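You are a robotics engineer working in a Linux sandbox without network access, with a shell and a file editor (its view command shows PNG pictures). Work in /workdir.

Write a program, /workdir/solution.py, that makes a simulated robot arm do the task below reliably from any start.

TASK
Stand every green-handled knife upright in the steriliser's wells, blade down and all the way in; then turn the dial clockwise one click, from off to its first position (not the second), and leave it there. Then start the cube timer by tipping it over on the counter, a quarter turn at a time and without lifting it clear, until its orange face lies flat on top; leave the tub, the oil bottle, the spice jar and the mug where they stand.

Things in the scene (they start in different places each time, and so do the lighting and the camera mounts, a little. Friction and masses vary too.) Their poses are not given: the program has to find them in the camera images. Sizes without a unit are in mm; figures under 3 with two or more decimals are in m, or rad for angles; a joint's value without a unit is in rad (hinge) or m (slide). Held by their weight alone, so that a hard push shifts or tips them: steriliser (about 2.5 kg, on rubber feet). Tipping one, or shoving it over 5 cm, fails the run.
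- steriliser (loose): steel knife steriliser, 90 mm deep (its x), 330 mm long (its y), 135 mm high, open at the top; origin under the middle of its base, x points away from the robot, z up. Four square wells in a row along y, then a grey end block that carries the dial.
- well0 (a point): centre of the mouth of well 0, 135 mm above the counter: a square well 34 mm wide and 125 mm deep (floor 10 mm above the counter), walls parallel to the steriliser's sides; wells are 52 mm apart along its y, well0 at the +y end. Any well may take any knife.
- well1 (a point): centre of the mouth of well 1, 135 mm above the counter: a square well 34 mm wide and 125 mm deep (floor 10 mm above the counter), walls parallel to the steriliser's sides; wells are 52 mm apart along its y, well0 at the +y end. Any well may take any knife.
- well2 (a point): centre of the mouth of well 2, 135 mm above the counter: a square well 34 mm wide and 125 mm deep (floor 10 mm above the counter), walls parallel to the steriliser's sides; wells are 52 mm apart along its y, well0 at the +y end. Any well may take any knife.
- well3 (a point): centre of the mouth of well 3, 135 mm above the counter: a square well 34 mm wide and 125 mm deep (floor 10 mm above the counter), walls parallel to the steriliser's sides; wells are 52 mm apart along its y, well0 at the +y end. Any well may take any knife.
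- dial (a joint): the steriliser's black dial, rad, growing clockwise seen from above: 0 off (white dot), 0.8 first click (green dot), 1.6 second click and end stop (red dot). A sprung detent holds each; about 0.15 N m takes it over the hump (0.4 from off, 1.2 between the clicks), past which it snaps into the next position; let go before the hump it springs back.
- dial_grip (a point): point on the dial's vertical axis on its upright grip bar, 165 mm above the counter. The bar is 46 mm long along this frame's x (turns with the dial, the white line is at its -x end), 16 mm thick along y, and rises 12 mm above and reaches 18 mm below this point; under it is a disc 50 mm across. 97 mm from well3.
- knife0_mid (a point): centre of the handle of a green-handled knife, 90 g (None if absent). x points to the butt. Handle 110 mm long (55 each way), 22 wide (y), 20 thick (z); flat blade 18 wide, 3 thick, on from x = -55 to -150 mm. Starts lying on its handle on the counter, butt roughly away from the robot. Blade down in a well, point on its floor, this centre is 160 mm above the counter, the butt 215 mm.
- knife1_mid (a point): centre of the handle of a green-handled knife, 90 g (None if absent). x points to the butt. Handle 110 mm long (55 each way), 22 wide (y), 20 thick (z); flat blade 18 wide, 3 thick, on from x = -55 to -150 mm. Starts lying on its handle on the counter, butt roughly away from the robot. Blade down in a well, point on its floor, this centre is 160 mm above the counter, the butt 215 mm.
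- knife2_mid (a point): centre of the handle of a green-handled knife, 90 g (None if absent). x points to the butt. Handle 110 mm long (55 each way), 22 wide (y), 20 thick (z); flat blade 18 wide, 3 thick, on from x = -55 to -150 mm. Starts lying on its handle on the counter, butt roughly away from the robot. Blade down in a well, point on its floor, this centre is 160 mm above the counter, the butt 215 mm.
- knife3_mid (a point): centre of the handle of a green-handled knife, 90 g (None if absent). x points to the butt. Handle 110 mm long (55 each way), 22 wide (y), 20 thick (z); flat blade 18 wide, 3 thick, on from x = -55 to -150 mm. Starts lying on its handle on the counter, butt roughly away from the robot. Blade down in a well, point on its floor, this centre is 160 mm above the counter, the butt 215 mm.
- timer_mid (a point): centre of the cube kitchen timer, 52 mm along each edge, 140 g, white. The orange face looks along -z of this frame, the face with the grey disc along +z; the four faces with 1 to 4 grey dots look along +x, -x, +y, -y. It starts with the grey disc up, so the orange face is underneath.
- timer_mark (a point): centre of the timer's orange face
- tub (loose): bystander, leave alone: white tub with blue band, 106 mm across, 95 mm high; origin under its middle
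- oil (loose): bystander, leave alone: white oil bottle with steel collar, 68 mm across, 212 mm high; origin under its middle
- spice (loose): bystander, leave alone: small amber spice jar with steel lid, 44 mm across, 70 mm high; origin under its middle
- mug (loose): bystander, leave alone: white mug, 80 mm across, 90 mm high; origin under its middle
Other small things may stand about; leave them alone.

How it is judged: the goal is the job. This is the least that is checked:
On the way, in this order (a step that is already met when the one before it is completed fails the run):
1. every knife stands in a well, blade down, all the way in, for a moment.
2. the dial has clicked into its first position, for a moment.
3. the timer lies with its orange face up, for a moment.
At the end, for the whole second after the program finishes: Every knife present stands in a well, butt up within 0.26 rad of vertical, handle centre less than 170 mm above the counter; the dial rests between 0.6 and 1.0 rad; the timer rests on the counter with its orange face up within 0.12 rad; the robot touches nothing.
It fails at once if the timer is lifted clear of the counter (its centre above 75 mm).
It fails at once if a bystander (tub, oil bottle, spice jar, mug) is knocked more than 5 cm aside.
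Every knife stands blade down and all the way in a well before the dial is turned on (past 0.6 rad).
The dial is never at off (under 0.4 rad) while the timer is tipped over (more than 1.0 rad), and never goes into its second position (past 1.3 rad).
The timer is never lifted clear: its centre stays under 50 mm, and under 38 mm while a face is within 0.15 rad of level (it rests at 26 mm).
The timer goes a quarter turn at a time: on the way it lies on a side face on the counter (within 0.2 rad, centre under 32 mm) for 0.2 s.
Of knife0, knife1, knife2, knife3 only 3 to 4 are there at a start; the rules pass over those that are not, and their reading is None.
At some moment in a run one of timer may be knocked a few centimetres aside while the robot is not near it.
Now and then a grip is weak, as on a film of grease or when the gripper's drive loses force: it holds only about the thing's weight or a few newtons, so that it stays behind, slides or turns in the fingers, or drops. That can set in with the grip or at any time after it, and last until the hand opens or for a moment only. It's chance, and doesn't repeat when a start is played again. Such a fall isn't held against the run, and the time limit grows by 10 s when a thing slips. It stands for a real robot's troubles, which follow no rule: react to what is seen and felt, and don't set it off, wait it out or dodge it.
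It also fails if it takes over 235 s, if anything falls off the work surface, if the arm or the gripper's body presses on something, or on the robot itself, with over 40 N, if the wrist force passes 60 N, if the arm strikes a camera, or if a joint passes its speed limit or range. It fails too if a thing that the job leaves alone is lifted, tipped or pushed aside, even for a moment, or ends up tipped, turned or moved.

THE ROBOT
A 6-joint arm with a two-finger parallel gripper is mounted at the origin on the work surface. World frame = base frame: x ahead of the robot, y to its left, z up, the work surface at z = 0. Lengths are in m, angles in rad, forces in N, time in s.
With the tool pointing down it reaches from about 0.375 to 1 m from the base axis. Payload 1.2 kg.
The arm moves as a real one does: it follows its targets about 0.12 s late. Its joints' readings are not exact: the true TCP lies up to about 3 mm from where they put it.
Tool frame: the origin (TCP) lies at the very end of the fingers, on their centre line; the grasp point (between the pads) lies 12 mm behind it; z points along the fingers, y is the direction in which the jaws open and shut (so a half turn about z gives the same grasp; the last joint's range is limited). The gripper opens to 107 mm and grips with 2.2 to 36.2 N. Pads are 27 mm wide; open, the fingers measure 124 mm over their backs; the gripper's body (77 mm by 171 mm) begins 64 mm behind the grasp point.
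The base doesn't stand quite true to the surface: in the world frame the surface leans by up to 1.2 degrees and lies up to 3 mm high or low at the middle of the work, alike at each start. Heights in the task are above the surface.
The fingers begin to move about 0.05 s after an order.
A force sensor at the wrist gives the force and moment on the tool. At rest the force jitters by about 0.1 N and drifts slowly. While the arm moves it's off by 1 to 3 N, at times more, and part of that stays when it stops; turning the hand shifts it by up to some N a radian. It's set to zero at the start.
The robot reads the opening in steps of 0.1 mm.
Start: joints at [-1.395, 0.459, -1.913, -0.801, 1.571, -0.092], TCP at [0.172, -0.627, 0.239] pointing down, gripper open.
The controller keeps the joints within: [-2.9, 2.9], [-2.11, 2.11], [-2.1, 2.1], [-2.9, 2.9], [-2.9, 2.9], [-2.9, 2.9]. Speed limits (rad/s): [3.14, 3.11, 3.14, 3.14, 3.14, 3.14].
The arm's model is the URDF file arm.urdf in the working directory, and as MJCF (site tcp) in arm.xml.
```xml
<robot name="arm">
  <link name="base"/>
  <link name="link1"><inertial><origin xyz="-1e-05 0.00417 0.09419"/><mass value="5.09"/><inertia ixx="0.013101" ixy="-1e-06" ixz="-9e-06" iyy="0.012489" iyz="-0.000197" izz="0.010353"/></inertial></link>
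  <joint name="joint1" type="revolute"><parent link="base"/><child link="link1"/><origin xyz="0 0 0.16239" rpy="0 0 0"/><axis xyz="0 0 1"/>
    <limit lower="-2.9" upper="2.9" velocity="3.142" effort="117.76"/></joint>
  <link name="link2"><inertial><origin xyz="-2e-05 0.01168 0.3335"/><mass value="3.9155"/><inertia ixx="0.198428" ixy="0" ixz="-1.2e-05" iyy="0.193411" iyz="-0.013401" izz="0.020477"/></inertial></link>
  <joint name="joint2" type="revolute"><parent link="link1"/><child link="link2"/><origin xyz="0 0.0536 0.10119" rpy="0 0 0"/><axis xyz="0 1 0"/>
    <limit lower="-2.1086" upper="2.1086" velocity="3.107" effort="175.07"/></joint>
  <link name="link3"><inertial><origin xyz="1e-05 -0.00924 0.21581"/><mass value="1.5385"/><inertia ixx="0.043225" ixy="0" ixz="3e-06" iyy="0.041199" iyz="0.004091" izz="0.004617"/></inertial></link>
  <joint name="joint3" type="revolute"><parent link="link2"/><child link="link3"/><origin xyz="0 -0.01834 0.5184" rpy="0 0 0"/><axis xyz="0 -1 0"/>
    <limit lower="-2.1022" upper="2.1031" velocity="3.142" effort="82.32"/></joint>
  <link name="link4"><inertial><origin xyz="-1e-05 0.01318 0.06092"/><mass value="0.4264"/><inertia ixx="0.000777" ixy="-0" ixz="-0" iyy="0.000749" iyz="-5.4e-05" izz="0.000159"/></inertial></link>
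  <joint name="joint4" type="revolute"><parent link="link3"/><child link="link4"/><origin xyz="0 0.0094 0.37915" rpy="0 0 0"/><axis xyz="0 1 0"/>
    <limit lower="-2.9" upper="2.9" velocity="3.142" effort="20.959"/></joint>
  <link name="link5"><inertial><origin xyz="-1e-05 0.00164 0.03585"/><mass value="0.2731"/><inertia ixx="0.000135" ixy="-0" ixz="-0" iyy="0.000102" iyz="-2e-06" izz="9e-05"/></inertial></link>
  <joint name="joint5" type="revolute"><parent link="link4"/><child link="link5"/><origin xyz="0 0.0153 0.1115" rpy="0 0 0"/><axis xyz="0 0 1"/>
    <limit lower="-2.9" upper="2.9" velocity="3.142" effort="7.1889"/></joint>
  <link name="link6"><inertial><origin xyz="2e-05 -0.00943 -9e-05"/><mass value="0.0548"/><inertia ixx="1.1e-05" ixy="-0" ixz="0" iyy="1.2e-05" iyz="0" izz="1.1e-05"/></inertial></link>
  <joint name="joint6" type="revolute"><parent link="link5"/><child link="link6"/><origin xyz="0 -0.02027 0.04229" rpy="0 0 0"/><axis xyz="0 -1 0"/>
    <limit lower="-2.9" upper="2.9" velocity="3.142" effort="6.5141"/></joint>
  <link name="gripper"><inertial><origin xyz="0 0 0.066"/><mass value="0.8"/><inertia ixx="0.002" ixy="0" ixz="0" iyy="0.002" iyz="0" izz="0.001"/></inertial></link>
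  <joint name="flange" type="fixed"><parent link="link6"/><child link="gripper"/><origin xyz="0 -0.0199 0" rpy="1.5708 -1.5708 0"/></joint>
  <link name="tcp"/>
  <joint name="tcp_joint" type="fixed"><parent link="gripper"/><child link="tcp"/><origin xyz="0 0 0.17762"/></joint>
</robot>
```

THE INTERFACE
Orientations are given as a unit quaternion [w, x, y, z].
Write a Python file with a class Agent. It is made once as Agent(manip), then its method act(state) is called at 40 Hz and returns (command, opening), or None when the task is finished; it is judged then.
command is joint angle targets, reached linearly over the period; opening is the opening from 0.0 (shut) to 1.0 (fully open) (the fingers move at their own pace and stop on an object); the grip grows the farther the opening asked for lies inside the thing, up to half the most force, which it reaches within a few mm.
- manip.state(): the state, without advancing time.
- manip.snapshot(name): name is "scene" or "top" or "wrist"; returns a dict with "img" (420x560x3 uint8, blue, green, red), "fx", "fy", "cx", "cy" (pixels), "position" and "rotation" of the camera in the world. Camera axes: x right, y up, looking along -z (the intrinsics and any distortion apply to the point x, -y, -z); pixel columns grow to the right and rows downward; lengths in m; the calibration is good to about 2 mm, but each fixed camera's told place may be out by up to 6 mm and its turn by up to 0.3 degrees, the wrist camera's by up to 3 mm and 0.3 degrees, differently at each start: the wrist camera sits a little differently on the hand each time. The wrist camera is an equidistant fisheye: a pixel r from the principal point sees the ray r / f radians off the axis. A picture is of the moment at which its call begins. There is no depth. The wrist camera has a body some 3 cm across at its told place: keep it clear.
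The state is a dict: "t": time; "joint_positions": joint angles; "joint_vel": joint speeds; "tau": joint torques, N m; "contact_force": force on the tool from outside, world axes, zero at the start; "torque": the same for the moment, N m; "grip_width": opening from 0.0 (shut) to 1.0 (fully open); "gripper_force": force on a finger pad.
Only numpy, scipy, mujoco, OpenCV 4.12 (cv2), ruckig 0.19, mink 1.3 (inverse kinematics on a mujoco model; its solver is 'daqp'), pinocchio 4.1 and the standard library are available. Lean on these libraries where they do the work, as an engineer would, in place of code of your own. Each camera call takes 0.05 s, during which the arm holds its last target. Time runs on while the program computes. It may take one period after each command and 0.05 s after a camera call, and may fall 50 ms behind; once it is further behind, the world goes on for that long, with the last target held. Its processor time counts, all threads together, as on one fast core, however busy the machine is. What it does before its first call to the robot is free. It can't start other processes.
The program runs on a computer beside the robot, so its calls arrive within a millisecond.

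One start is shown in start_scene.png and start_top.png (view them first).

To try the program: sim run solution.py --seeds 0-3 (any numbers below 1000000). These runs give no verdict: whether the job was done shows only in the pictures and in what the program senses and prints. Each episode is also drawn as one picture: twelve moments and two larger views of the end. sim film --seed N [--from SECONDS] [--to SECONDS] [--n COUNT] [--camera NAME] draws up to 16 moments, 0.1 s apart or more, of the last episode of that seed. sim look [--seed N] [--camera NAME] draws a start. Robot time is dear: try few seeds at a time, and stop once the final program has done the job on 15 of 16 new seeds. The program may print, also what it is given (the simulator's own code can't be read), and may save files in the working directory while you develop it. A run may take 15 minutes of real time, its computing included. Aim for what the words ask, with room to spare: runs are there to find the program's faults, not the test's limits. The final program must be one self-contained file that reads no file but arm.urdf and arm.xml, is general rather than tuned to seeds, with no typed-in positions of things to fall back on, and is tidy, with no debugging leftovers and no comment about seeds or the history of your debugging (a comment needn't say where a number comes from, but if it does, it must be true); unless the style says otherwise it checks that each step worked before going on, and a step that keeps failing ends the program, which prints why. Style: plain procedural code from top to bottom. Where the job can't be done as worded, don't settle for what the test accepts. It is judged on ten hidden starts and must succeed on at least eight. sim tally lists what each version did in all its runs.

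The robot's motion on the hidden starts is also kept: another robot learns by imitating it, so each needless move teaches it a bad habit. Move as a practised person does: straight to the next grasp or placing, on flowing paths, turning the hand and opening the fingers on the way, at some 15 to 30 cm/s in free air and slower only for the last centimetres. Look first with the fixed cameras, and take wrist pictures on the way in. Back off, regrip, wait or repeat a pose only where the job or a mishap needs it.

```bash
cd /workdir; ls -la; cat arm.xml; sim --help; nproc
```

View /workdir/start_scene.png

View /workdir/start_top.png

```text
total 684
drwxr-xr-x  3 agent agent   4096 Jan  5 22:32 .
drwxr-xr-x 23 root  root    4096 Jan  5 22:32 ..
-rw-r--r--  1 agent agent   3038 Jan  1  1970 arm.urdf
-rw-r--r--  1 agent agent   2074 Jan  1  1970 arm.xml
drwxr-xr-x  2 agent agent   4096 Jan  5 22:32 pics
-rw-r--r--  1 agent agent 346630 Jan  1  1970 start_scene.png
-rw-r--r--  1 agent agent 329809 Jan  1  1970 start_top.png
<mujoco model="arm">
  <compiler angle="radian" eulerseq="XYZ"/>
  <worldbody>
    <body name="link1" pos="0 0 0.16239" euler="0 0 0">
      <joint name="joint1" axis="0 0 1" range="-2.9 2.9" armature="2.62"/>
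      <inertial pos="-1e-05 0.00417 0.09419" mass="5.09" fullinertia="0.013101 0.012489 0.010353 -1e-06 -9e-06 -0.000197"/>
      <body name="link2" pos="0 0.0536 0.10119" euler="0 0 0">
        <joint name="joint2" axis="0 1 0" range="-2.1086 2.1086" armature="6.61"/>
        <inertial pos="-2e-05 0.01168 0.3335" mass="3.9155" fullinertia="0.198428 0.193411 0.020477 0 -1.2e-05 -0.013401"/>
        <body name="link3" pos="0 -0.01834 0.5184" euler="0 0 0">
          <joint name="joint3" axis="0 -1 0" range="-2.1022 2.1031" armature="0.94"/>
          <inertial pos="1e-05 -0.00924 0.21581" mass="1.5385" fullinertia="0.043225 0.041199 0.004617 0 3e-06 0.004091"/>
          <body name="link4" pos="0 0.0094 0.37915" euler="0 0 0">
            <joint name="joint4" axis="0 1 0" range="-2.9 2.9" armature="0.122"/>
            <inertial pos="-1e-05 0.01318 0.06092" mass="0.4264" fullinertia="0.000777 0.000749 0.000159 -0 -0 -5.4e-05"/>
            <body name="link5" pos="0 0.0153 0.1115" euler="0 0 0">
              <joint name="joint5" axis="0 0 1" range="-2.9 2.9" armature="0.0224"/>
              <inertial pos="-1e-05 0.00164 0.03585" mass="0.2731" fullinertia="0.000135 0.000102 9e-05 -0 -0 -2e-06"/>
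              <body name="link6" pos="0 -0.02027 0.04229" euler="0 0 0">
                <joint name="joint6" axis="0 -1 0" range="-2.9 2.9" armature="0.013"/>
                <inertial pos="2e-05 -0.00943 -9e-05" mass="0.0548" fullinertia="1.1e-05 1.2e-05 1.1e-05 -0 0 0"/>
                <body name="gripper" pos="0 -0.0199 0" euler="1.5708 -1.5708 0">
                  <inertial pos="0 0 0.066" mass="0.8" diaginertia="0.002 0.002 0.001"/>
                  <site name="tcp" pos="0 0 0.17762"/>
                </body>
              </body>
            </body>
          </body>
        </body>
      </body>
    </body>
  </worldbody>
</mujoco>usage: sim [-h] {run,look,film,tally} ...

positional arguments:
  {run,look,film,tally}

options:
  -h, --help            show this help message and exit
4
```

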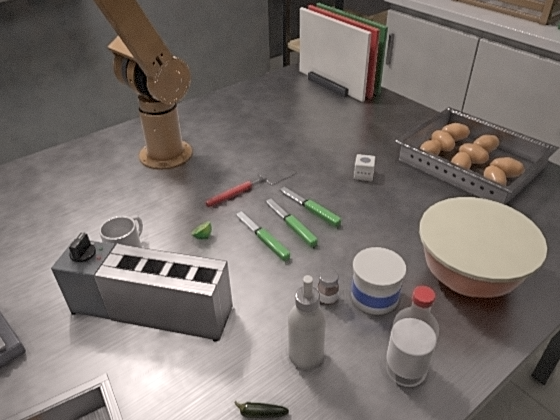

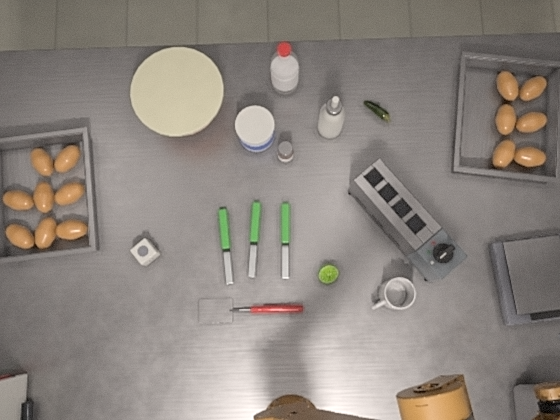

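```bash
cd /workdir; sim run --help; sim look --help; sim film --help; for s in 1 2 3; do sim look --seed $s; done; ls pics; sim tally
```

```text
usage: sim run [-h] [--seeds SEEDS] [--film] program

positional arguments:
  program

options:
  -h, --help     show this help message and exit
  --seeds SEEDS
  --film
usage: sim look [-h] [--seed SEED] [--camera CAMERA]

options:
  -h, --help       show this help message and exit
  --seed SEED
  --camera CAMERA
usage: sim film [-h] [--seed SEED] [--from START] [--to STOP] [--n N]
                [--camera CAMERA]

options:
  -h, --help       show this help message and exit
  --seed SEED
  --from START
  --to STOP
  --n N
  --camera CAMERA
picture: /workdir/pics/look_1.png
picture: /workdir/pics/look_2.png
picture: /workdir/pics/look_3.png
look_1.png
look_2.png
look_3.png
no runs yet
```

View /workdir/pics/look_1.png

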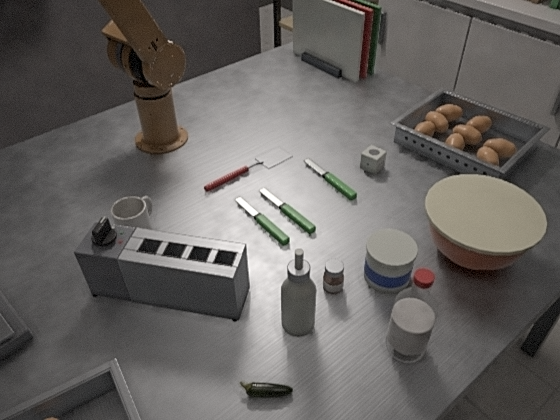

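```bash
cd /workdir; mkdir -p dev data; cat > dev/cap.py <<'E'
import pickle, time, os
import numpy as np
class Agent:
    def __init__(s, m):
        s.m=m
    def act(s, st):
        d={n:s.m.snapshot(n) for n in ("scene","top","wrist")}
        d['top2']=s.m.snapshot('top')
        d['st']=st
        k=len([f for f in os.listdir('/workdir/data') if f.startswith('cap')])
        name='/workdir/data/cap_%s.pkl'%(abs(hash(tuple(np.round(d['top']['position'],6))))%100000)
        pickle.dump(d,open(name,'wb'))
        print(name)
        for n in ("scene","top","wrist"): print(n,{k:np.round(v,4).tolist() for k,v in d[n].items() if k!='img' and not isinstance(v,str)})
        print(st)
        return None
E
time sim run dev/cap.py --seeds 0-1; ls data
```

```text
seed 0: ran (1.5 s)
  peaks (forces smoothed over 0.04 s; joint_speed as a share of its limit): {'wrist_N': 0.02, 'joint_speed': 0.0}
  printed:
    /workdir/data/cap_34715.pkl
    scene {'fx': 492.1929, 'fy': 492.1929, 'cx': 279.3644, 'cy': 210.9543, 'position': [1.2276, -0.5604, 0.8229], 'rotation': [0.8122, 0.389, 0.1787, 0.3963]}
    top {'fx': 536.8692, 'fy': 536.8692, 'cx': 282.7668, 'cy': 209.9126, 'position': [0.3046, -0.0349, 1.4765], 'rotation': [0.7071, 0.0733, -0.0602, -0.7007]}
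    wrist {'fx': 332.3184, 'fy': 332.3184, 'cx': 277.8436, 'cy': 210.9827, 'position': [0.1819, -0.71, 0.3948], 'rotation': [-0.1322, 0.0202, -0.1508, 0.9795]}
    {'t': 0.0, 'joint_positions': array([-1.39540044,  0.45911307, -1.91292721, -0.80003848,  1.57080397,
           -0.0924047 ]), 'joint_vel': array([ 4.25373529e-04, -3.96812070e-04, -1.01009348e-03,  3.13296513e-04,
           -4.24224893e-04,  8.94533473e-05]), 'tau': array([-3.47765246e-02, -2.04282559e+01,  9.09600148e+00, -2.02581008e+00,
           -1.48439576e-02,  2.35202265e-02]), 'contact_force': array([0., 0., 0.]), 'torque': array([-6.85702980e-05, -9.64806000e-04,  5.83621183e-04]), 'gripper_force': 0.0, 'grip_width': 1.0002060696890223}
seed 1: ran (1.5 s)
  peaks (forces smoothed over 0.04 s; joint_speed as a share of its limit): {'wrist_N': 0.02, 'joint_speed': 0.0}
  printed:
    /workdir/data/cap_23623.pkl
    scene {'fx': 492.1929, 'fy': 492.1929, 'cx': 279.3644, 'cy': 210.9543, 'position': [1.2118, -0.5396, 0.8237], 'rotation': [0.8255, 0.373, 0.1752, 0.3857]}
    top {'fx': 536.8692, 'fy': 536.8692, 'cx': 282.7668, 'cy': 209.9126, 'position': [0.3039, -0.0139, 1.4587], 'rotation': [0.7088, 0.0678, -0.0694, -0.6987]}
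    wrist {'fx': 332.3184, 'fy': 332.3184, 'cx': 277.8436, 'cy': 210.9827, 'position': [0.182, -0.71, 0.3948], 'rotation': [-0.1322, 0.0202, -0.1508, 0.9795]}
    {'t': 0.0, 'joint_positions': array([-1.39539823,  0.45911511, -1.9129303 , -0.80004068,  1.5708046 ,
           -0.09239883]), 'joint_vel': array([-1.47364774e-04,  6.92848972e-06, -8.87938273e-04,  6.23527001e-04,
            1.16952703e-03,  8.12117559e-04]), 'tau': array([ -0.02199067, -20.50557193,   9.12518324,  -2.01705395,
             0.05030992,   0.05484208]), 'contact_force': array([0., 0., 0.]), 'torque': array([0.01118265, 0.00745467, 0.00421375]), 'gripper_force': 0.0, 'grip_width': 1.0002060696890223}
2 run
cap_23623.pkl
cap_34715.pkl

real	0m3.415s
user	0m0.025s
sys	0m0.009s
```

```bash
cd /workdir; for s in $(seq 0 15); do sim look --seed $s --camera top >/dev/null; ls -t pics | head -1; cp pics/$(ls -t pics | head -1) data/top_$s.png; done; python -c "
import cv2,numpy as np,pickle
ims=[cv2.imread(f'data/top_{s}.png') for s in range(16)]
print(ims[0].shape)
for k in range(2):
  cv2.imwrite(f'data/m{k}.png',np.vstack([np.hstack(ims[k*7+i*3:k*7+i*3+3]) for i in range(3)]))
d=pickle.load(open('data/cap_34715.pkl','rb'));cv2.imwrite('data/w.png',d['wrist']['img']);print(d['wrist'].keys(),d['top'].keys())
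"
```

View /workdir/data/m0.png

View /workdir/data/m1.png

View /workdir/data/w.png

```text
look_4.png
look_5.png
look_6.png
look_7.png
look_8.png
look_9.png
look_10.png
look_11.png
look_12.png
look_13.png
look_14.png
look_15.png
look_16.png
look_17.png
look_18.png
look_19.png
(420, 560, 3)
dict_keys(['img', 'fx', 'fy', 'cx', 'cy', 'position', 'rotation']) dict_keys(['img', 'fx', 'fy', 'cx', 'cy', 'position', 'rotation'])
```

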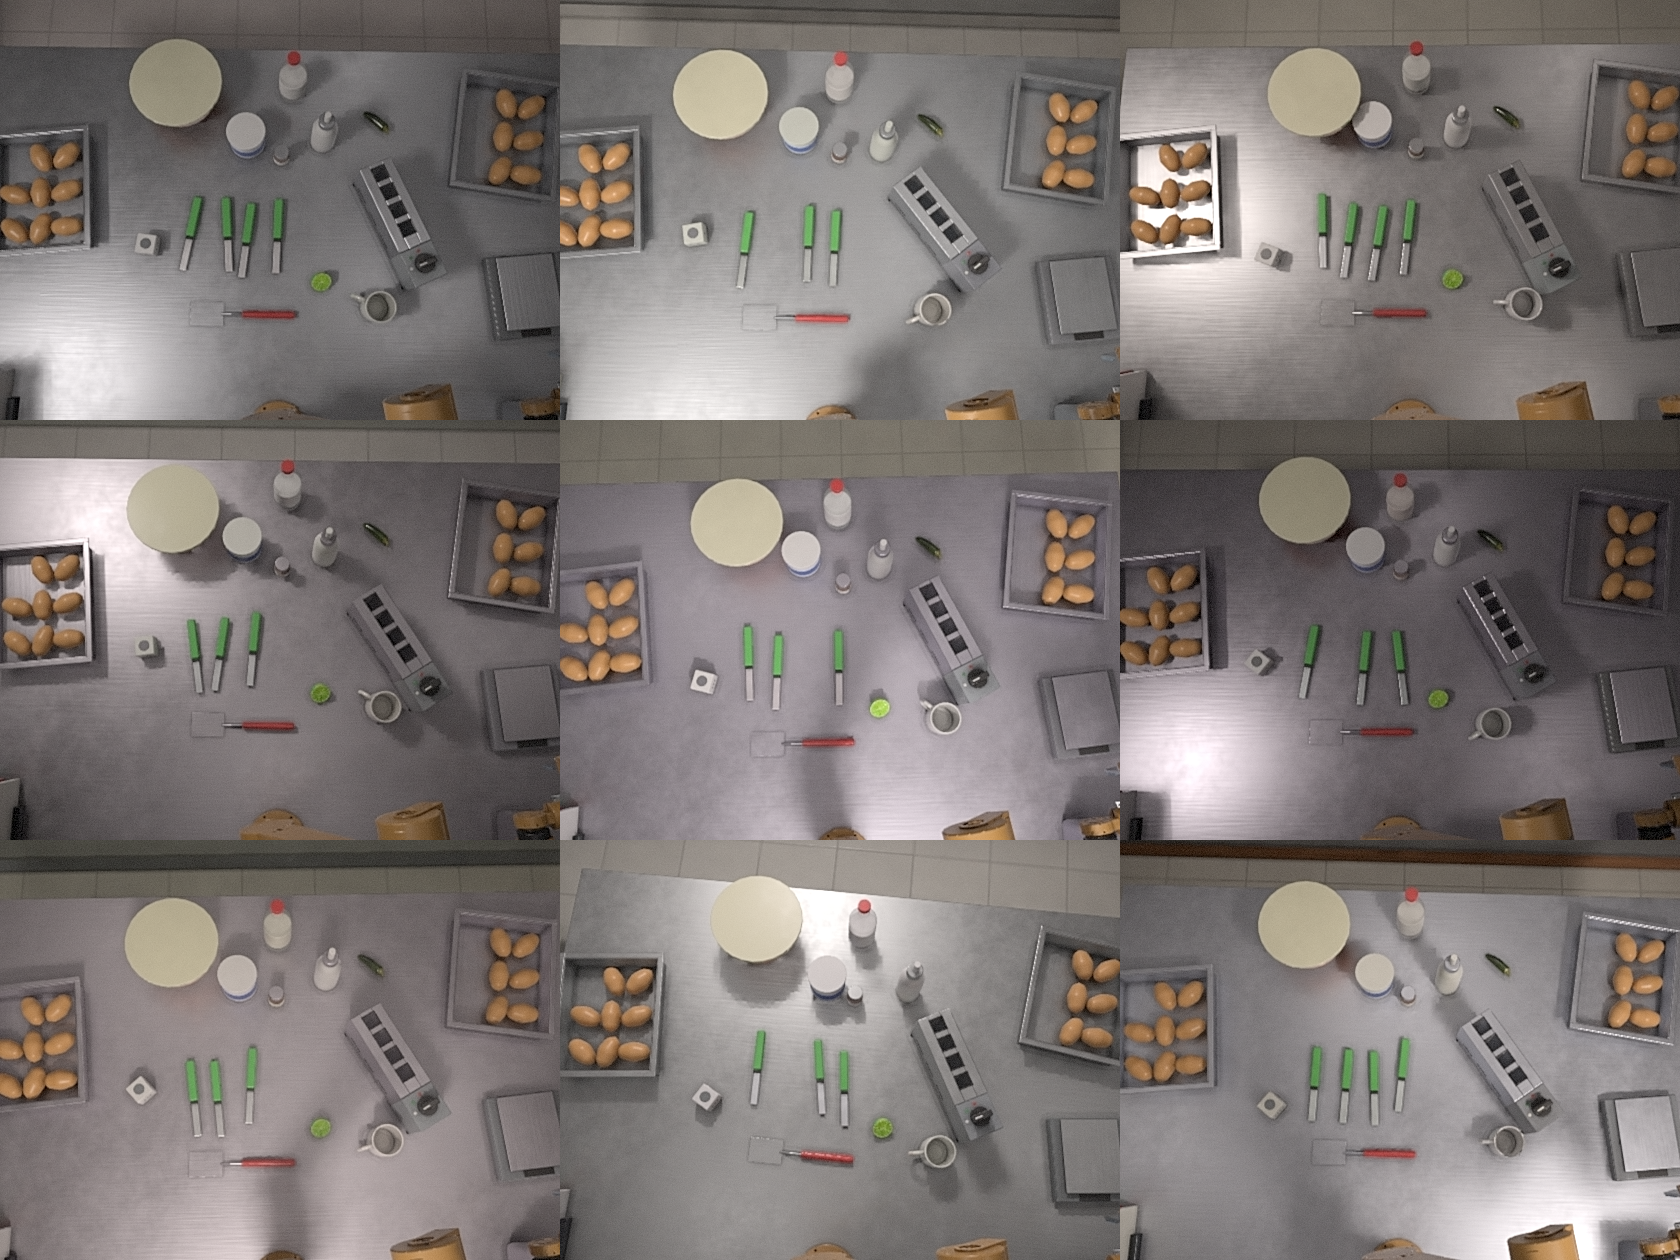

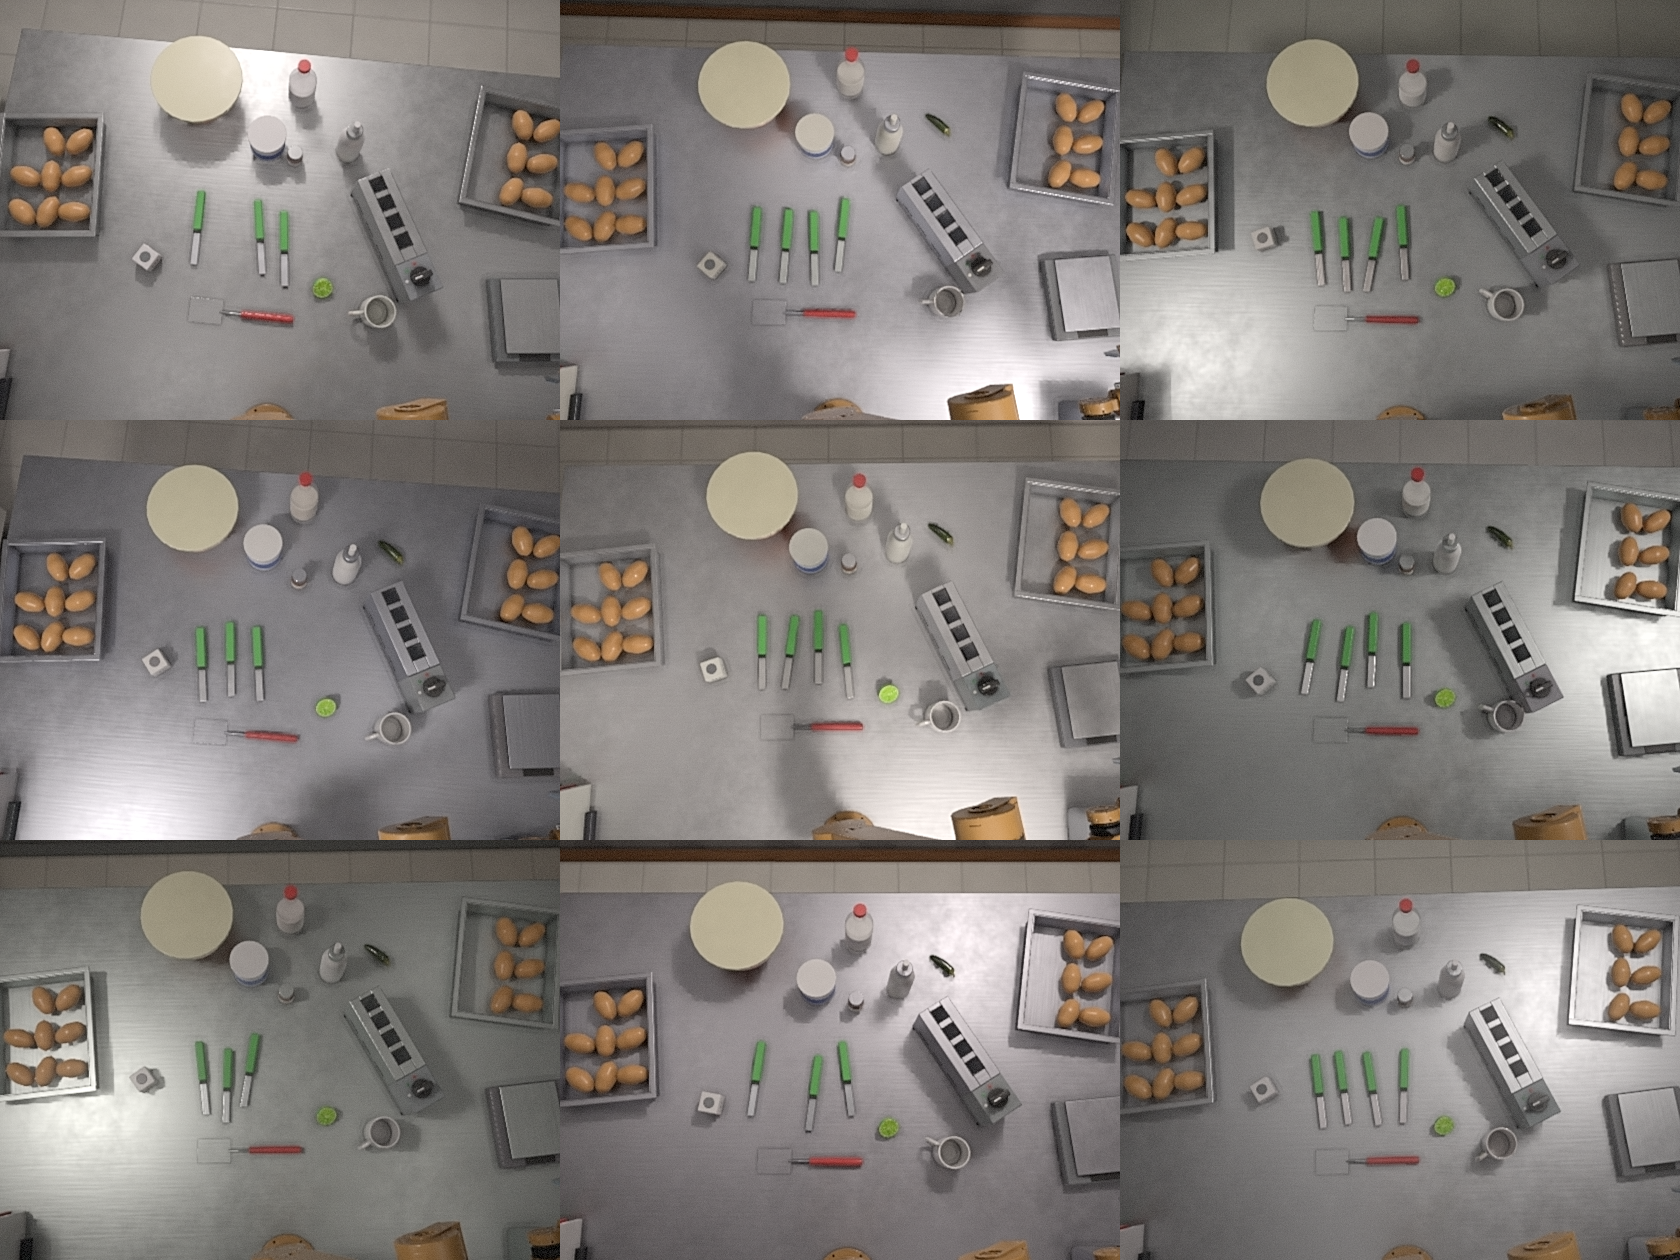

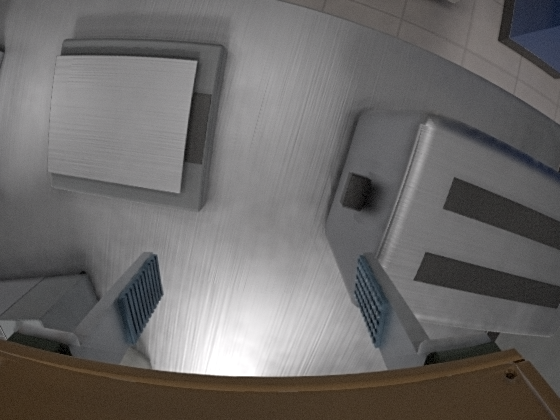

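```bash
cd /workdir; sim run dev/cap.py --seeds 2-15 | grep -E "^seed|cap_" | paste - - | awk '{print $2,$NF}' | tr -d : | while read s f; do mv $f data/s$s.pkl; done; mv data/cap_34715.pkl data/s0.pkl; mv data/cap_23623.pkl data/s1.pkl; ls data
cat > dev/ortho.py <<'E'
import pickle,cv2,numpy as np
from scipy.spatial.transform import Rotation as Ro
def proj(c,P):
    R=Ro.from_quat(c['rotation'],scalar_first=True).as_matrix()*[1,-1,-1]
    p=(P-c['position'])@R
    return np.stack([c['cx']+c['fx']*p[...,0]/p[...,2],c['cy']+c['fy']*p[...,1]/p[...,2]],-1)
def ortho(c,z):
    X,Y=np.meshgrid(np.arange(.95,.15,-.001),np.arange(.6,-.6,-.001),indexing='ij')
    uv=proj(c,np.stack([X,Y,X*0+z],-1)).astype('f4')
    im=cv2.remap(c['img'],uv,None,cv2.INTER_CUBIC)
    return im
def grid(im):
    for x in range(2,10):
        cv2.line(im,(0,950-x*100),(1200,950-x*100),(0,255,255),1);cv2.putText(im,str(x/10),(0,950-x*100),0,.5,(0,0,255))
    for y in range(-5,6):
        cv2.line(im,(600-y*100,0),(600-y*100,800),(0,255,255),1);cv2.putText(im,str(y/10),(600-y*100,15),0,.5,(0,0,255))
    return im
if __name__=='__main__':
    D=[pickle.load(open(f'data/s{s}.pkl','rb')) for s in range(16)]
    a=np.mean([ortho(d['top'],.02) for d in D],0).astype('u1')
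    b=np.min([ortho(d['top'],.135) for d in D],0).astype('u1')
    cv2.imwrite('data/o.png',np.vstack([grid(a),grid(cv2.convertScaleAbs(b,alpha=2))]))
    cv2.imwrite('data/o2.png',np.vstack([cv2.resize(D[1]['top']['img'][130:350,100:460],None,fx=4,fy=4,interpolation=cv2.INTER_CUBIC),cv2.resize(D[1]['scene']['img'][120:340,50:410],None,fx=4,fy=4,interpolation=cv2.INTER_CUBIC)]))
E
python dev/ortho.py
```

View /workdir/data/o.png

View /workdir/data/o2.png

```text
m0.png
m1.png
s0.pkl
s1.pkl
s10.pkl
s11.pkl
s12.pkl
s13.pkl
s14.pkl
s15.pkl
s2.pkl
s3.pkl
s4.pkl
s5.pkl
s6.pkl
s7.pkl
s8.pkl
s9.pkl
top_0.png
top_1.png
top_10.png
top_11.png
top_12.png
top_13.png
top_14.png
top_15.png
top_2.png
top_3.png
top_4.png
top_5.png
top_6.png
top_7.png
top_8.png
top_9.png
w.png
```

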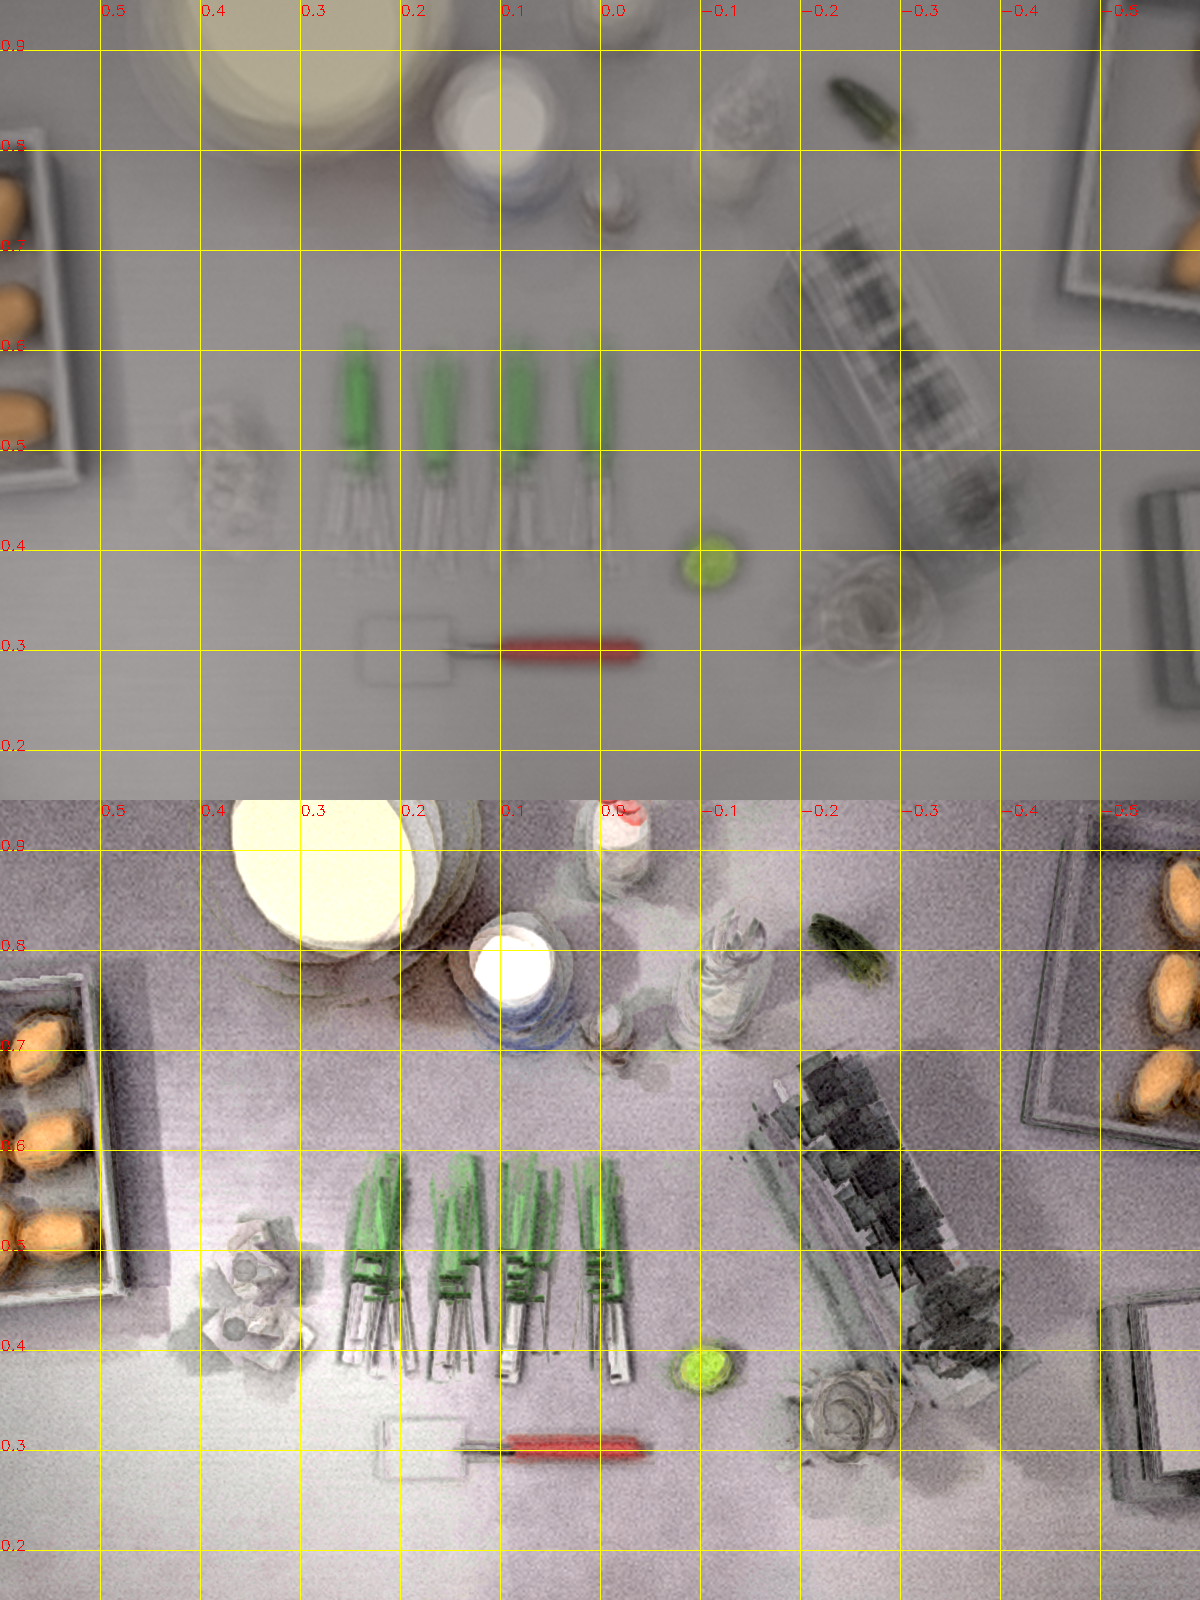

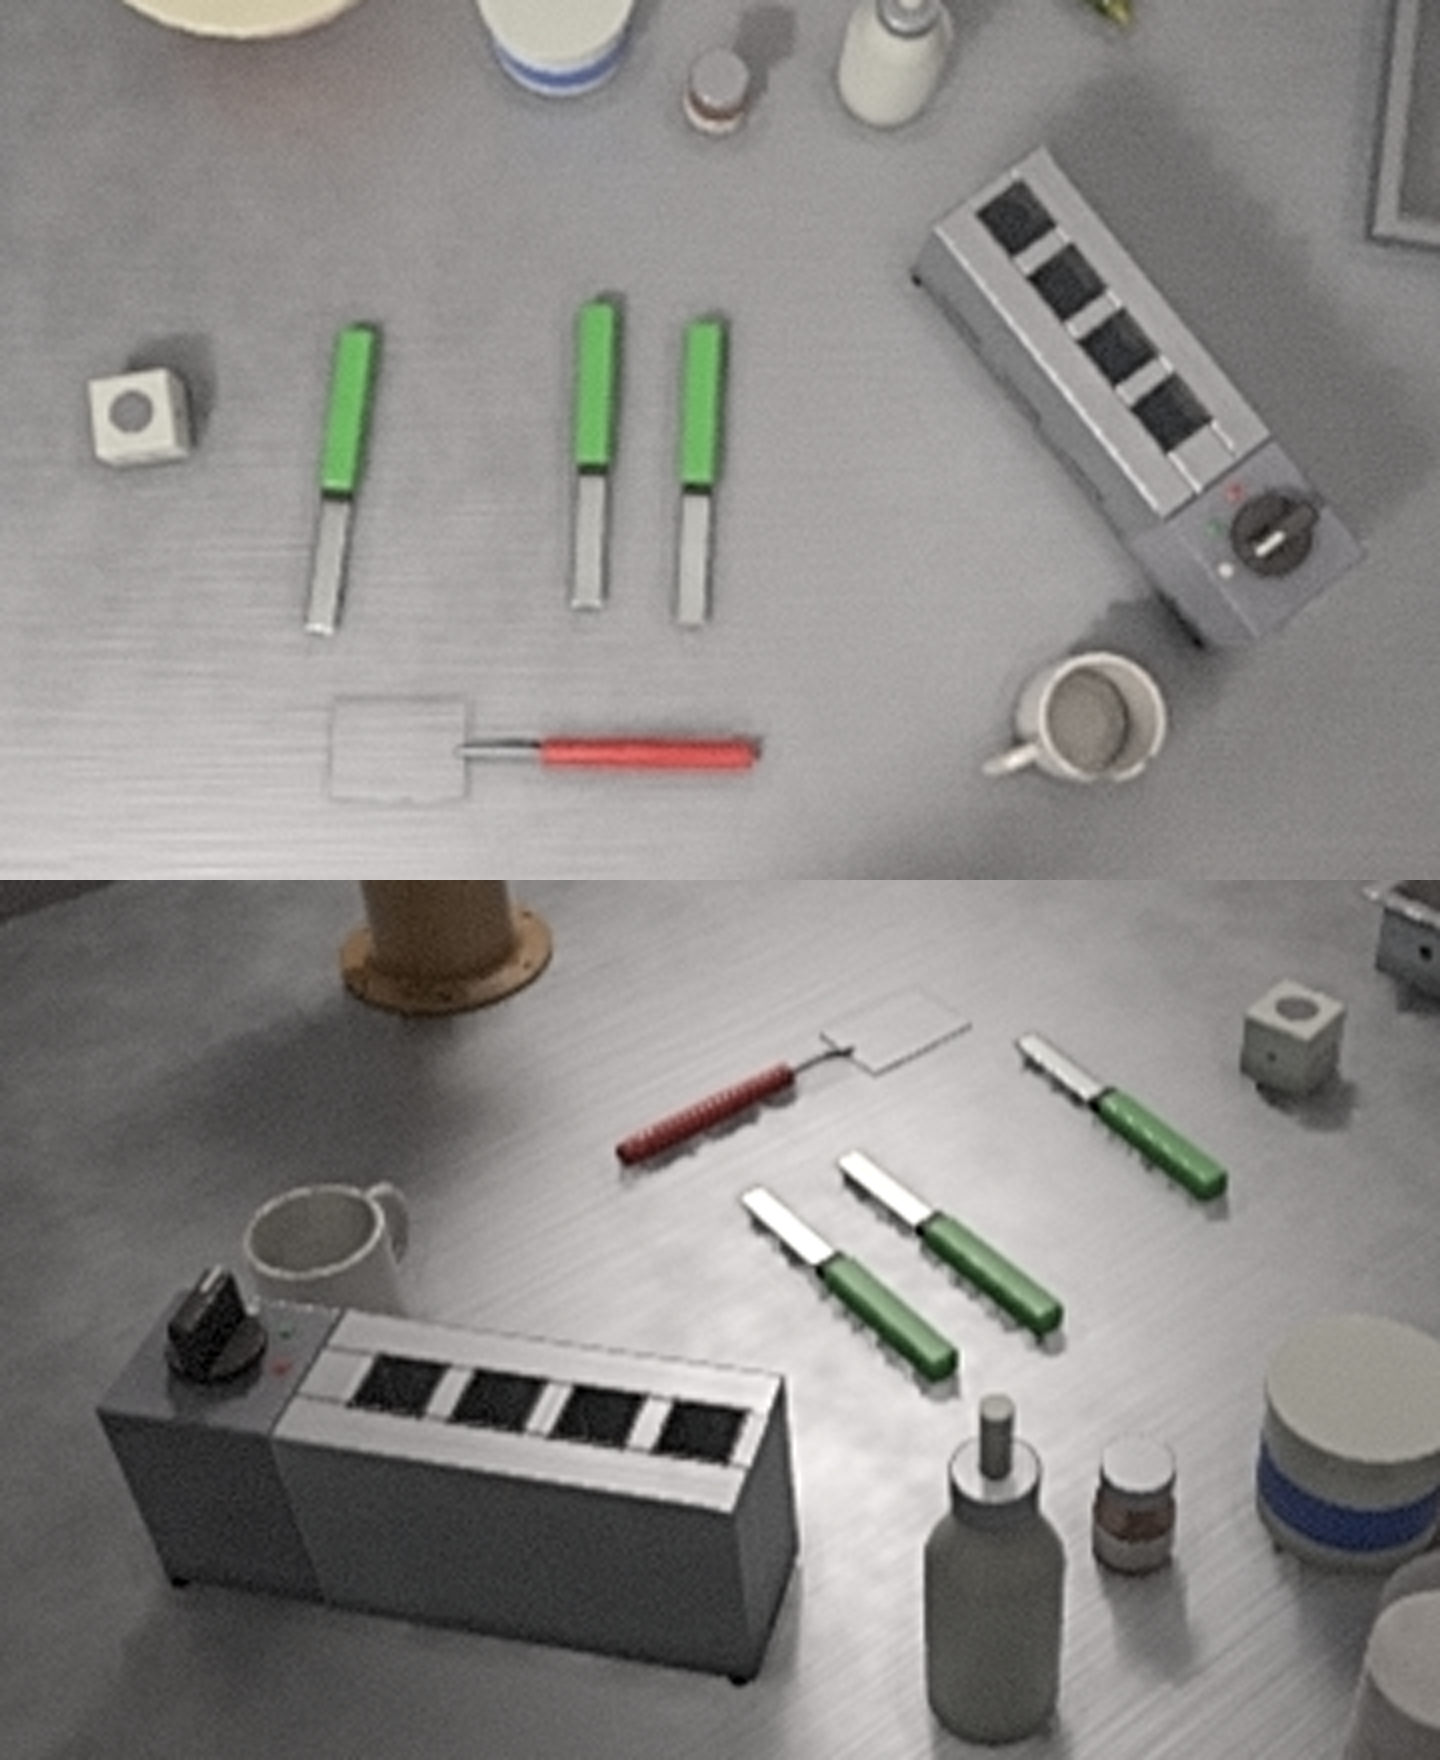

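```bash
cd /workdir; cat > dev/kin.py <<'E'
import numpy as np, mujoco, pickle
from scipy.spatial.transform import Rotation as Ro
M=mujoco.MjModel.from_xml_path('/workdir/arm.xml');D=mujoco.MjData(M)
def fk(q):
    D.qpos[:]=q;mujoco.mj_kinematics(M,D);return D.site_xpos[0].copy(),D.site_xmat[0].reshape(3,3).copy()
RF=Ro.from_quat(M.body('gripper').quat,scalar_first=True).as_matrix()
rz=lambda a:Ro.from_euler('z',a).as_matrix()
ry=lambda a:Ro.from_euler('y',a).as_matrix()
wrap=lambda a:(a+np.pi)%(2*np.pi)-np.pi
def ik(p,R,s):
    W=p-.21779*R[:,2];r=np.hypot(*W[:2]);q1=np.arctan2(W[1],W[0])-np.arcsin(.05996/r)
    a,q5,c=Ro.from_matrix(rz(-q1)@R@RF.T).as_euler('YZY')
    if s<0:a,q5,c=a+np.pi,-q5,c+np.pi
    u=np.sqrt(r*r-.05996**2)-.15379*np.sin(a);v=W[2]-.26358-.15379*np.cos(a)
    k=(u*u+v*v-.5184**2-.37915**2)/(2*.5184*.37915)
    e=np.arccos(np.clip(k,-1,1));q2=np.arctan2(u,v)-np.arctan2(.37915*np.sin(e),.5184+.37915*np.cos(e))
    return np.array([q1,q2,-e,wrap(a-q2-e),q5,wrap(-c)])
def hand(yaw,t): # t>0 points along yaw direction
    return rz(yaw)@ry(np.pi-t)
if __name__=='__main__':
    np.set_printoptions(precision=2,suppress=True,linewidth=200)
    d=pickle.load(open('data/s0.pkl','rb'));q=d['st']['joint_positions'];p,R=fk(q);print(p,R,ik(p,R,1),ik(p,R,-1))
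    for s in range(4):
        d=pickle.load(open(f'data/s{s}.pkl','rb'));q=d['st']['joint_positions'];p,R=fk(q)
        w=d['wrist'];print(R.T@(w['position']-p)*1000,(R.T@Ro.from_quat(w['rotation'],scalar_first=True).as_matrix()*[1,-1,-1]).round(4).tolist())
    def show(n,p,yaw,ts):
        for t in ts:
            o=[]
            for s in(1,-1):
                q=ik(np.array(p),hand(np.radians(yaw),np.radians(t)),s);o.append(f"{q} {'ok ' if abs(q[2])<2.07 and abs(q[2])>.1 and abs(q[3])<2.87 else 'BAD'}")
            print(n,yaw,t,*o)
    show('knife',[.55,0,.008],0,[-45,-35,-25,-15,0])
    show('knifefar',[.6,.25,.008],0,[-45,-35,-25,-15,0])
    for y in(-60,30):
      show('w3',[.5,-.3,.19],y,[45,60,70,80]);show('w0',[.65,-.23,.19],y,[45,60,70])
    show('w3',[.5,-.3,.19],-60,[-45,-55]);show('w0',[.67,-.24,.19],-60,[-45,-55]);show('w0hi',[.67,-.24,.34],-60,[-45,-55])
    for y in(-55,-100,-115):show('dial',[.42,-.34,.153],y,[0,-15,-25,-35])
    for y in(40,63,85,108,130):show('timer',[.45,.37,.02],y,[-70,-45,-20,0,20,45])
E
python dev/kin.py
```

```text
[ 0.17 -0.63  0.24] [[ 0.26 -0.96 -0.  ]
 [-0.96 -0.26  0.  ]
 [-0.   -0.   -1.  ]] [-1.4   0.46 -1.91 -0.8   1.57 -0.09] [-1.4   0.99 -0.83  2.9  -1.57  3.05]
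[  82.82   12.39 -156.87] [[0.0006, -0.954, -0.2997], [1.0, 0.0006, -0.0], [0.0002, -0.2997, 0.954]]
[  82.82   12.39 -156.87] [[0.0006, -0.954, -0.2997], [1.0, 0.0006, -0.0], [0.0002, -0.2997, 0.954]]
[  82.81   12.39 -156.87] [[0.0006, -0.954, -0.2997], [1.0, 0.0006, -0.0], [0.0002, -0.2997, 0.954]]
[  82.82   12.4  -156.87] [[0.0006, -0.954, -0.2997], [1.0, 0.0006, -0.0], [0.0002, -0.2997, 0.954]]
knife 0 -45 [-0.09  0.87 -1.73 -0.25  1.51  3.08] ok  [-0.09  1.51 -0.75 -3.05 -1.51 -0.06] BAD
knife 0 -35 [-0.09  0.82 -1.87 -0.51  1.52  3.07] ok  [-0.09  1.41 -0.87  3.04 -1.52 -0.07] BAD
knife 0 -25 [-0.09  0.8  -2.   -0.79  1.53  3.06] ok  [-0.09  1.31 -1.01  2.83 -1.53 -0.08] ok 
knife 0 -15 [-0.1   0.79 -2.12 -1.08  1.55  3.05] BAD [-0.1   1.21 -1.15  2.61 -1.55 -0.1 ] ok 
knife 0 0 [-0.11  0.85 -2.28 -1.56  1.57  3.03] BAD [-0.11  1.07 -1.37  2.28 -1.57 -0.11] ok 
knifefar 0 -45 [ 0.24  0.98 -1.44 -0.08  1.74 -2.97] ok  [ 0.24  1.8  -0.   -2.6  -1.74  0.17] BAD
knifefar 0 -35 [ 0.25  0.92 -1.59 -0.34  1.72 -2.93] ok  [ 0.25  1.75 -0.   -2.73 -1.72  0.21] BAD
knifefar 0 -25 [ 0.27  0.88 -1.73 -0.61  1.68 -2.9 ] ok  [ 0.27  1.55 -0.38 -3.08 -1.68  0.24] BAD
knifefar 0 -15 [ 0.28  0.86 -1.85 -0.89  1.64 -2.87] ok  [ 0.28  1.4  -0.64  2.92 -1.64  0.27] BAD
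knifefar 0 0 [ 0.3   0.88 -2.01 -1.32  1.57 -2.84] ok  [ 0.3   1.22 -0.94  2.54 -1.57  0.3 ] ok 
w3 -60 45 [-0.51  0.81 -2.44 -2.39  1.2  -2.74] BAD [-0.51  0.58 -1.72  1.7  -1.2   0.4 ] ok 
w3 -60 60 [-0.47  1.02 -2.4  -2.81  1.07 -2.82] BAD [-0.47  0.53 -1.89  1.32 -1.07  0.32] ok 
w3 -60 70 [-0.44  1.13 -2.33 -3.05  1.01 -2.91] BAD [-0.44  0.51 -2.01  1.03 -1.01  0.23] ok 
w3 -60 80 [-0.43  1.23 -2.23  3.04  0.96 -3.02] BAD [-0.43  0.52 -2.13  0.7  -0.96  0.12] BAD
w0 -60 45 [-0.27  0.8  -2.13 -1.97  1.05 -2.53] BAD [-0.27  0.81 -1.29  2.   -1.05  0.61] ok 
w0 -60 60 [-0.23  0.96 -2.1  -2.36  0.88 -2.65] BAD [-0.23  0.75 -1.47  1.63 -0.88  0.49] ok 
w0 -60 70 [-0.21  1.08 -2.02 -2.6   0.79 -2.78] ok  [-0.21  0.72 -1.59  1.33 -0.79  0.37] ok 
w3 30 45 [-0.91  0.59 -2.33 -1.49  2.35  1.76] BAD [-0.91  0.84 -1.44  2.31 -2.35 -1.38] ok 
w3 30 60 [-0.98  0.7  -2.37 -1.61  2.61  1.7 ] BAD [-0.98  0.89 -1.48  2.23 -2.61 -1.44] ok 
w3 30 70 [-1.01  0.79 -2.38 -1.69  2.79  1.68] BAD [-1.01  0.94 -1.49  2.18 -2.79 -1.47] ok 
w3 30 80 [-1.03  0.89 -2.37 -1.79  2.97  1.67] BAD [-1.03  1.   -1.5   2.12 -2.97 -1.47] ok 
w0 30 45 [-0.64  0.73 -2.12 -1.66  2.28  2.12] BAD [-0.64  0.91 -1.17  2.26 -2.28 -1.02] ok 
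w0 30 60 [-0.69  0.88 -2.13 -1.98  2.52  2.21] BAD [-0.69  0.88 -1.29  2.   -2.52 -0.93] ok 
w0 30 70 [-0.72  1.01 -2.08 -2.24  2.67  2.36] BAD [-0.72  0.86 -1.38  1.74 -2.67 -0.78] ok 
w3 -60 -45 [-0.73  0.63 -1.59  0.1   1.79 -2.91] ok  [-0.73  1.27 -0.78 -2.87 -1.79  0.23] ok 
w3 -60 -55 [-0.74  0.71 -1.46  0.33  1.82 -2.96] ok  [-0.74  1.34 -0.75 -2.73 -1.82  0.18] ok 
w0 -60 -45 [-0.54  0.82 -1.22  0.25  1.92 -2.76] ok  [-0.54  1.59 -0.   -2.45 -1.92  0.38] BAD
w0 -60 -55 [-0.55  0.91 -1.06  0.5   1.97 -2.84] ok  [-0.55  1.64 -0.   -2.32 -1.97  0.3 ] BAD
w0hi -60 -45 [-0.54  0.72 -1.    0.56  1.92 -2.76] ok  [-0.54  1.44 -0.   -2.29 -1.92  0.38] BAD
w0hi -60 -55 [-0.55  0.82 -0.83  0.82  1.97 -2.84] ok  [-0.55  1.49 -0.   -2.16 -1.97  0.3 ] BAD
dial -55 0 [-0.79  0.48 -2.27 -1.19  1.57 -2.97] BAD [-0.79  0.86 -1.38  2.48 -1.57  0.17] ok 
dial -55 -15 [-0.81  0.48 -2.1  -0.75  1.61 -2.99] BAD [-0.81  0.99 -1.21  2.77 -1.61  0.15] ok 
dial -55 -25 [-0.82  0.51 -1.97 -0.48  1.63 -3.01] ok  [-0.82  1.08 -1.11  2.95 -1.63  0.13] BAD
dial -55 -35 [-0.82  0.57 -1.84 -0.23  1.65 -3.03] ok  [-0.82  1.17 -1.02  3.12 -1.65  0.11] BAD
dial -100 0 [-0.79  0.48 -2.27 -1.19  1.57 -2.19] BAD [-0.79  0.86 -1.38  2.48 -1.57  0.95] ok 
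dial -100 -15 [-0.87  0.48 -2.18 -0.91  1.77 -2.29] BAD [-0.87  0.94 -1.29  2.65 -1.77  0.86] ok 
dial -100 -25 [-0.92  0.49 -2.11 -0.72  1.89 -2.36] BAD [-0.92  1.01 -1.24  2.77 -1.89  0.78] ok 
dial -100 -35 [-0.96  0.52 -2.03 -0.52  1.99 -2.45] ok  [-0.96  1.08 -1.2   2.9  -1.99  0.69] BAD
dial -115 0 [-0.79  0.48 -2.27 -1.19  1.57 -1.93] BAD [-0.79  0.86 -1.38  2.48 -1.57  1.22] ok 
dial -115 -15 [-0.89  0.48 -2.22 -1.01  1.81 -2.04] BAD [-0.89  0.91 -1.33  2.59 -1.81  1.11] ok 
dial -115 -25 [-0.94  0.49 -2.18 -0.87  1.95 -2.12] BAD [-0.94  0.96 -1.3   2.67 -1.95  1.02] ok 
dial -115 -35 [-0.99  0.51 -2.13 -0.71  2.08 -2.22] BAD [-0.99  1.03 -1.28  2.76 -2.08  0.92] ok 
timer 40 -70 [ 0.61  1.09 -1.25  0.45  1.49  3.11] ok  [ 0.61  1.86 -0.17 -2.38 -1.49 -0.03] ok 
timer 40 -45 [ 0.61  0.89 -1.63 -0.16  1.51  3.08] ok  [ 0.61  1.58 -0.54 -2.9  -1.51 -0.06] BAD
timer 40 -20 [ 0.6   0.79 -1.97 -0.84  1.54  3.05] ok  [ 0.6   1.3  -0.93  2.83 -1.54 -0.09] ok 
timer 40 0 [ 0.59  0.83 -2.2  -1.45  1.57  3.03] BAD [ 0.59  1.09 -1.24  2.37 -1.57 -0.11] ok 
timer 40 20 [ 0.57  1.   -2.34 -2.12  1.62  3.02] BAD [ 0.57  0.93 -1.55  1.89 -1.62 -0.12] ok 
timer 40 45 [ 0.54  1.31 -2.34 -2.86  1.68  3.03] BAD [ 0.54  0.8  -1.9   1.23 -1.68 -0.11] ok 
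timer 63 -70 [ 0.72  1.07 -1.31  0.39  1.21  3.  ] ok  [ 0.72  1.79 -0.34 -2.5  -1.21 -0.14] ok 
timer 63 -45 [ 0.69  0.88 -1.67 -0.24  1.29  2.84] ok  [ 0.69  1.55 -0.59 -2.97 -1.29 -0.3 ] BAD
timer 63 -20 [ 0.64  0.79 -1.99 -0.9   1.42  2.71] ok  [ 0.64  1.28 -0.96  2.79 -1.42 -0.43] ok 
timer 63 0 [ 0.59  0.83 -2.2  -1.45  1.57  2.63] BAD [ 0.59  1.09 -1.24  2.37 -1.57 -0.51] ok 
timer 63 20 [ 0.51  0.98 -2.34 -2.04  1.76  2.58] BAD [ 0.51  0.95 -1.52  1.95 -1.76 -0.56] ok 
timer 63 45 [ 0.41  1.27 -2.35 -2.71  2.03  2.62] BAD [ 0.41  0.85 -1.82  1.39 -2.03 -0.52] ok 
timer 85 -70 [ 0.81  1.02 -1.47  0.22  0.94  2.87] ok  [ 0.81  1.69 -0.59 -2.71 -0.94 -0.27] ok 
timer 85 -45 [ 0.76  0.86 -1.79 -0.43  1.08  2.58] ok  [ 0.76  1.48 -0.73  3.14 -1.08 -0.56] BAD
timer 85 -20 [ 0.68  0.8  -2.04 -1.02  1.32  2.37] ok  [ 0.68  1.25 -1.02  2.7  -1.32 -0.77] ok 
timer 85 0 [ 0.59  0.83 -2.2  -1.45  1.57  2.24] BAD [ 0.59  1.09 -1.24  2.37 -1.57 -0.9 ] ok 
timer 85 20 [ 0.48  0.93 -2.31 -1.86  1.86  2.16] BAD [ 0.48  1.   -1.44  2.08 -1.86 -0.98] ok 
timer 85 45 [ 0.34  1.16 -2.34 -2.32  2.27  2.14] BAD [ 0.34  0.97 -1.62  1.73 -2.27 -1.  ] ok 
timer 108 -70 [ 0.88  0.96 -1.71 -0.13  0.66  2.65] ok  [ 0.88  1.59 -0.83 -3.02 -0.66 -0.49] BAD
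timer 108 -45 [ 0.82  0.86 -1.96 -0.8   0.9   2.23] ok  [ 0.82  1.38 -0.92  2.86 -0.9  -0.91] ok 
timer 108 -20 [ 0.7   0.82 -2.11 -1.22  1.25  1.98] BAD [ 0.7   1.19 -1.11  2.55 -1.25 -1.16] ok 
timer 108 0 [ 0.59  0.83 -2.2  -1.45  1.57  1.84] BAD [ 0.59  1.09 -1.24  2.37 -1.57 -1.3 ] ok 
timer 108 20 [ 0.46  0.88 -2.25 -1.61  1.92  1.72] BAD [ 0.46  1.07 -1.33  2.26 -1.92 -1.42] ok 
timer 108 45 [ 0.31  0.98 -2.27 -1.68  2.36  1.57] BAD [ 0.31  1.14 -1.37  2.21 -2.36 -1.57] ok 
timer 130 -70 [ 0.93  0.98 -2.02 -0.87  0.42  2.17] ok  [ 0.93  1.47 -1.03  2.77 -0.42 -0.97] ok 
timer 130 -45 [ 0.85  0.93 -2.13 -1.34  0.8   1.78] BAD [ 0.85  1.25 -1.14  2.47 -0.8  -1.36] ok 
timer 130 -20 [ 0.71  0.86 -2.18 -1.47  1.22  1.59] BAD [ 0.71  1.12 -1.23  2.37 -1.22 -1.55] ok 
timer 130 0 [ 0.59  0.83 -2.2  -1.45  1.57  1.46] BAD [ 0.59  1.09 -1.24  2.37 -1.57 -1.68] ok 
timer 130 20 [ 0.46  0.83 -2.18 -1.35  1.91  1.32] BAD [ 0.46  1.14 -1.22  2.44 -1.91 -1.82] ok 
timer 130 45 [ 0.33  0.86 -2.11 -1.06  2.29  1.07] BAD [ 0.33  1.29 -1.14  2.63 -2.29 -2.07] ok
```

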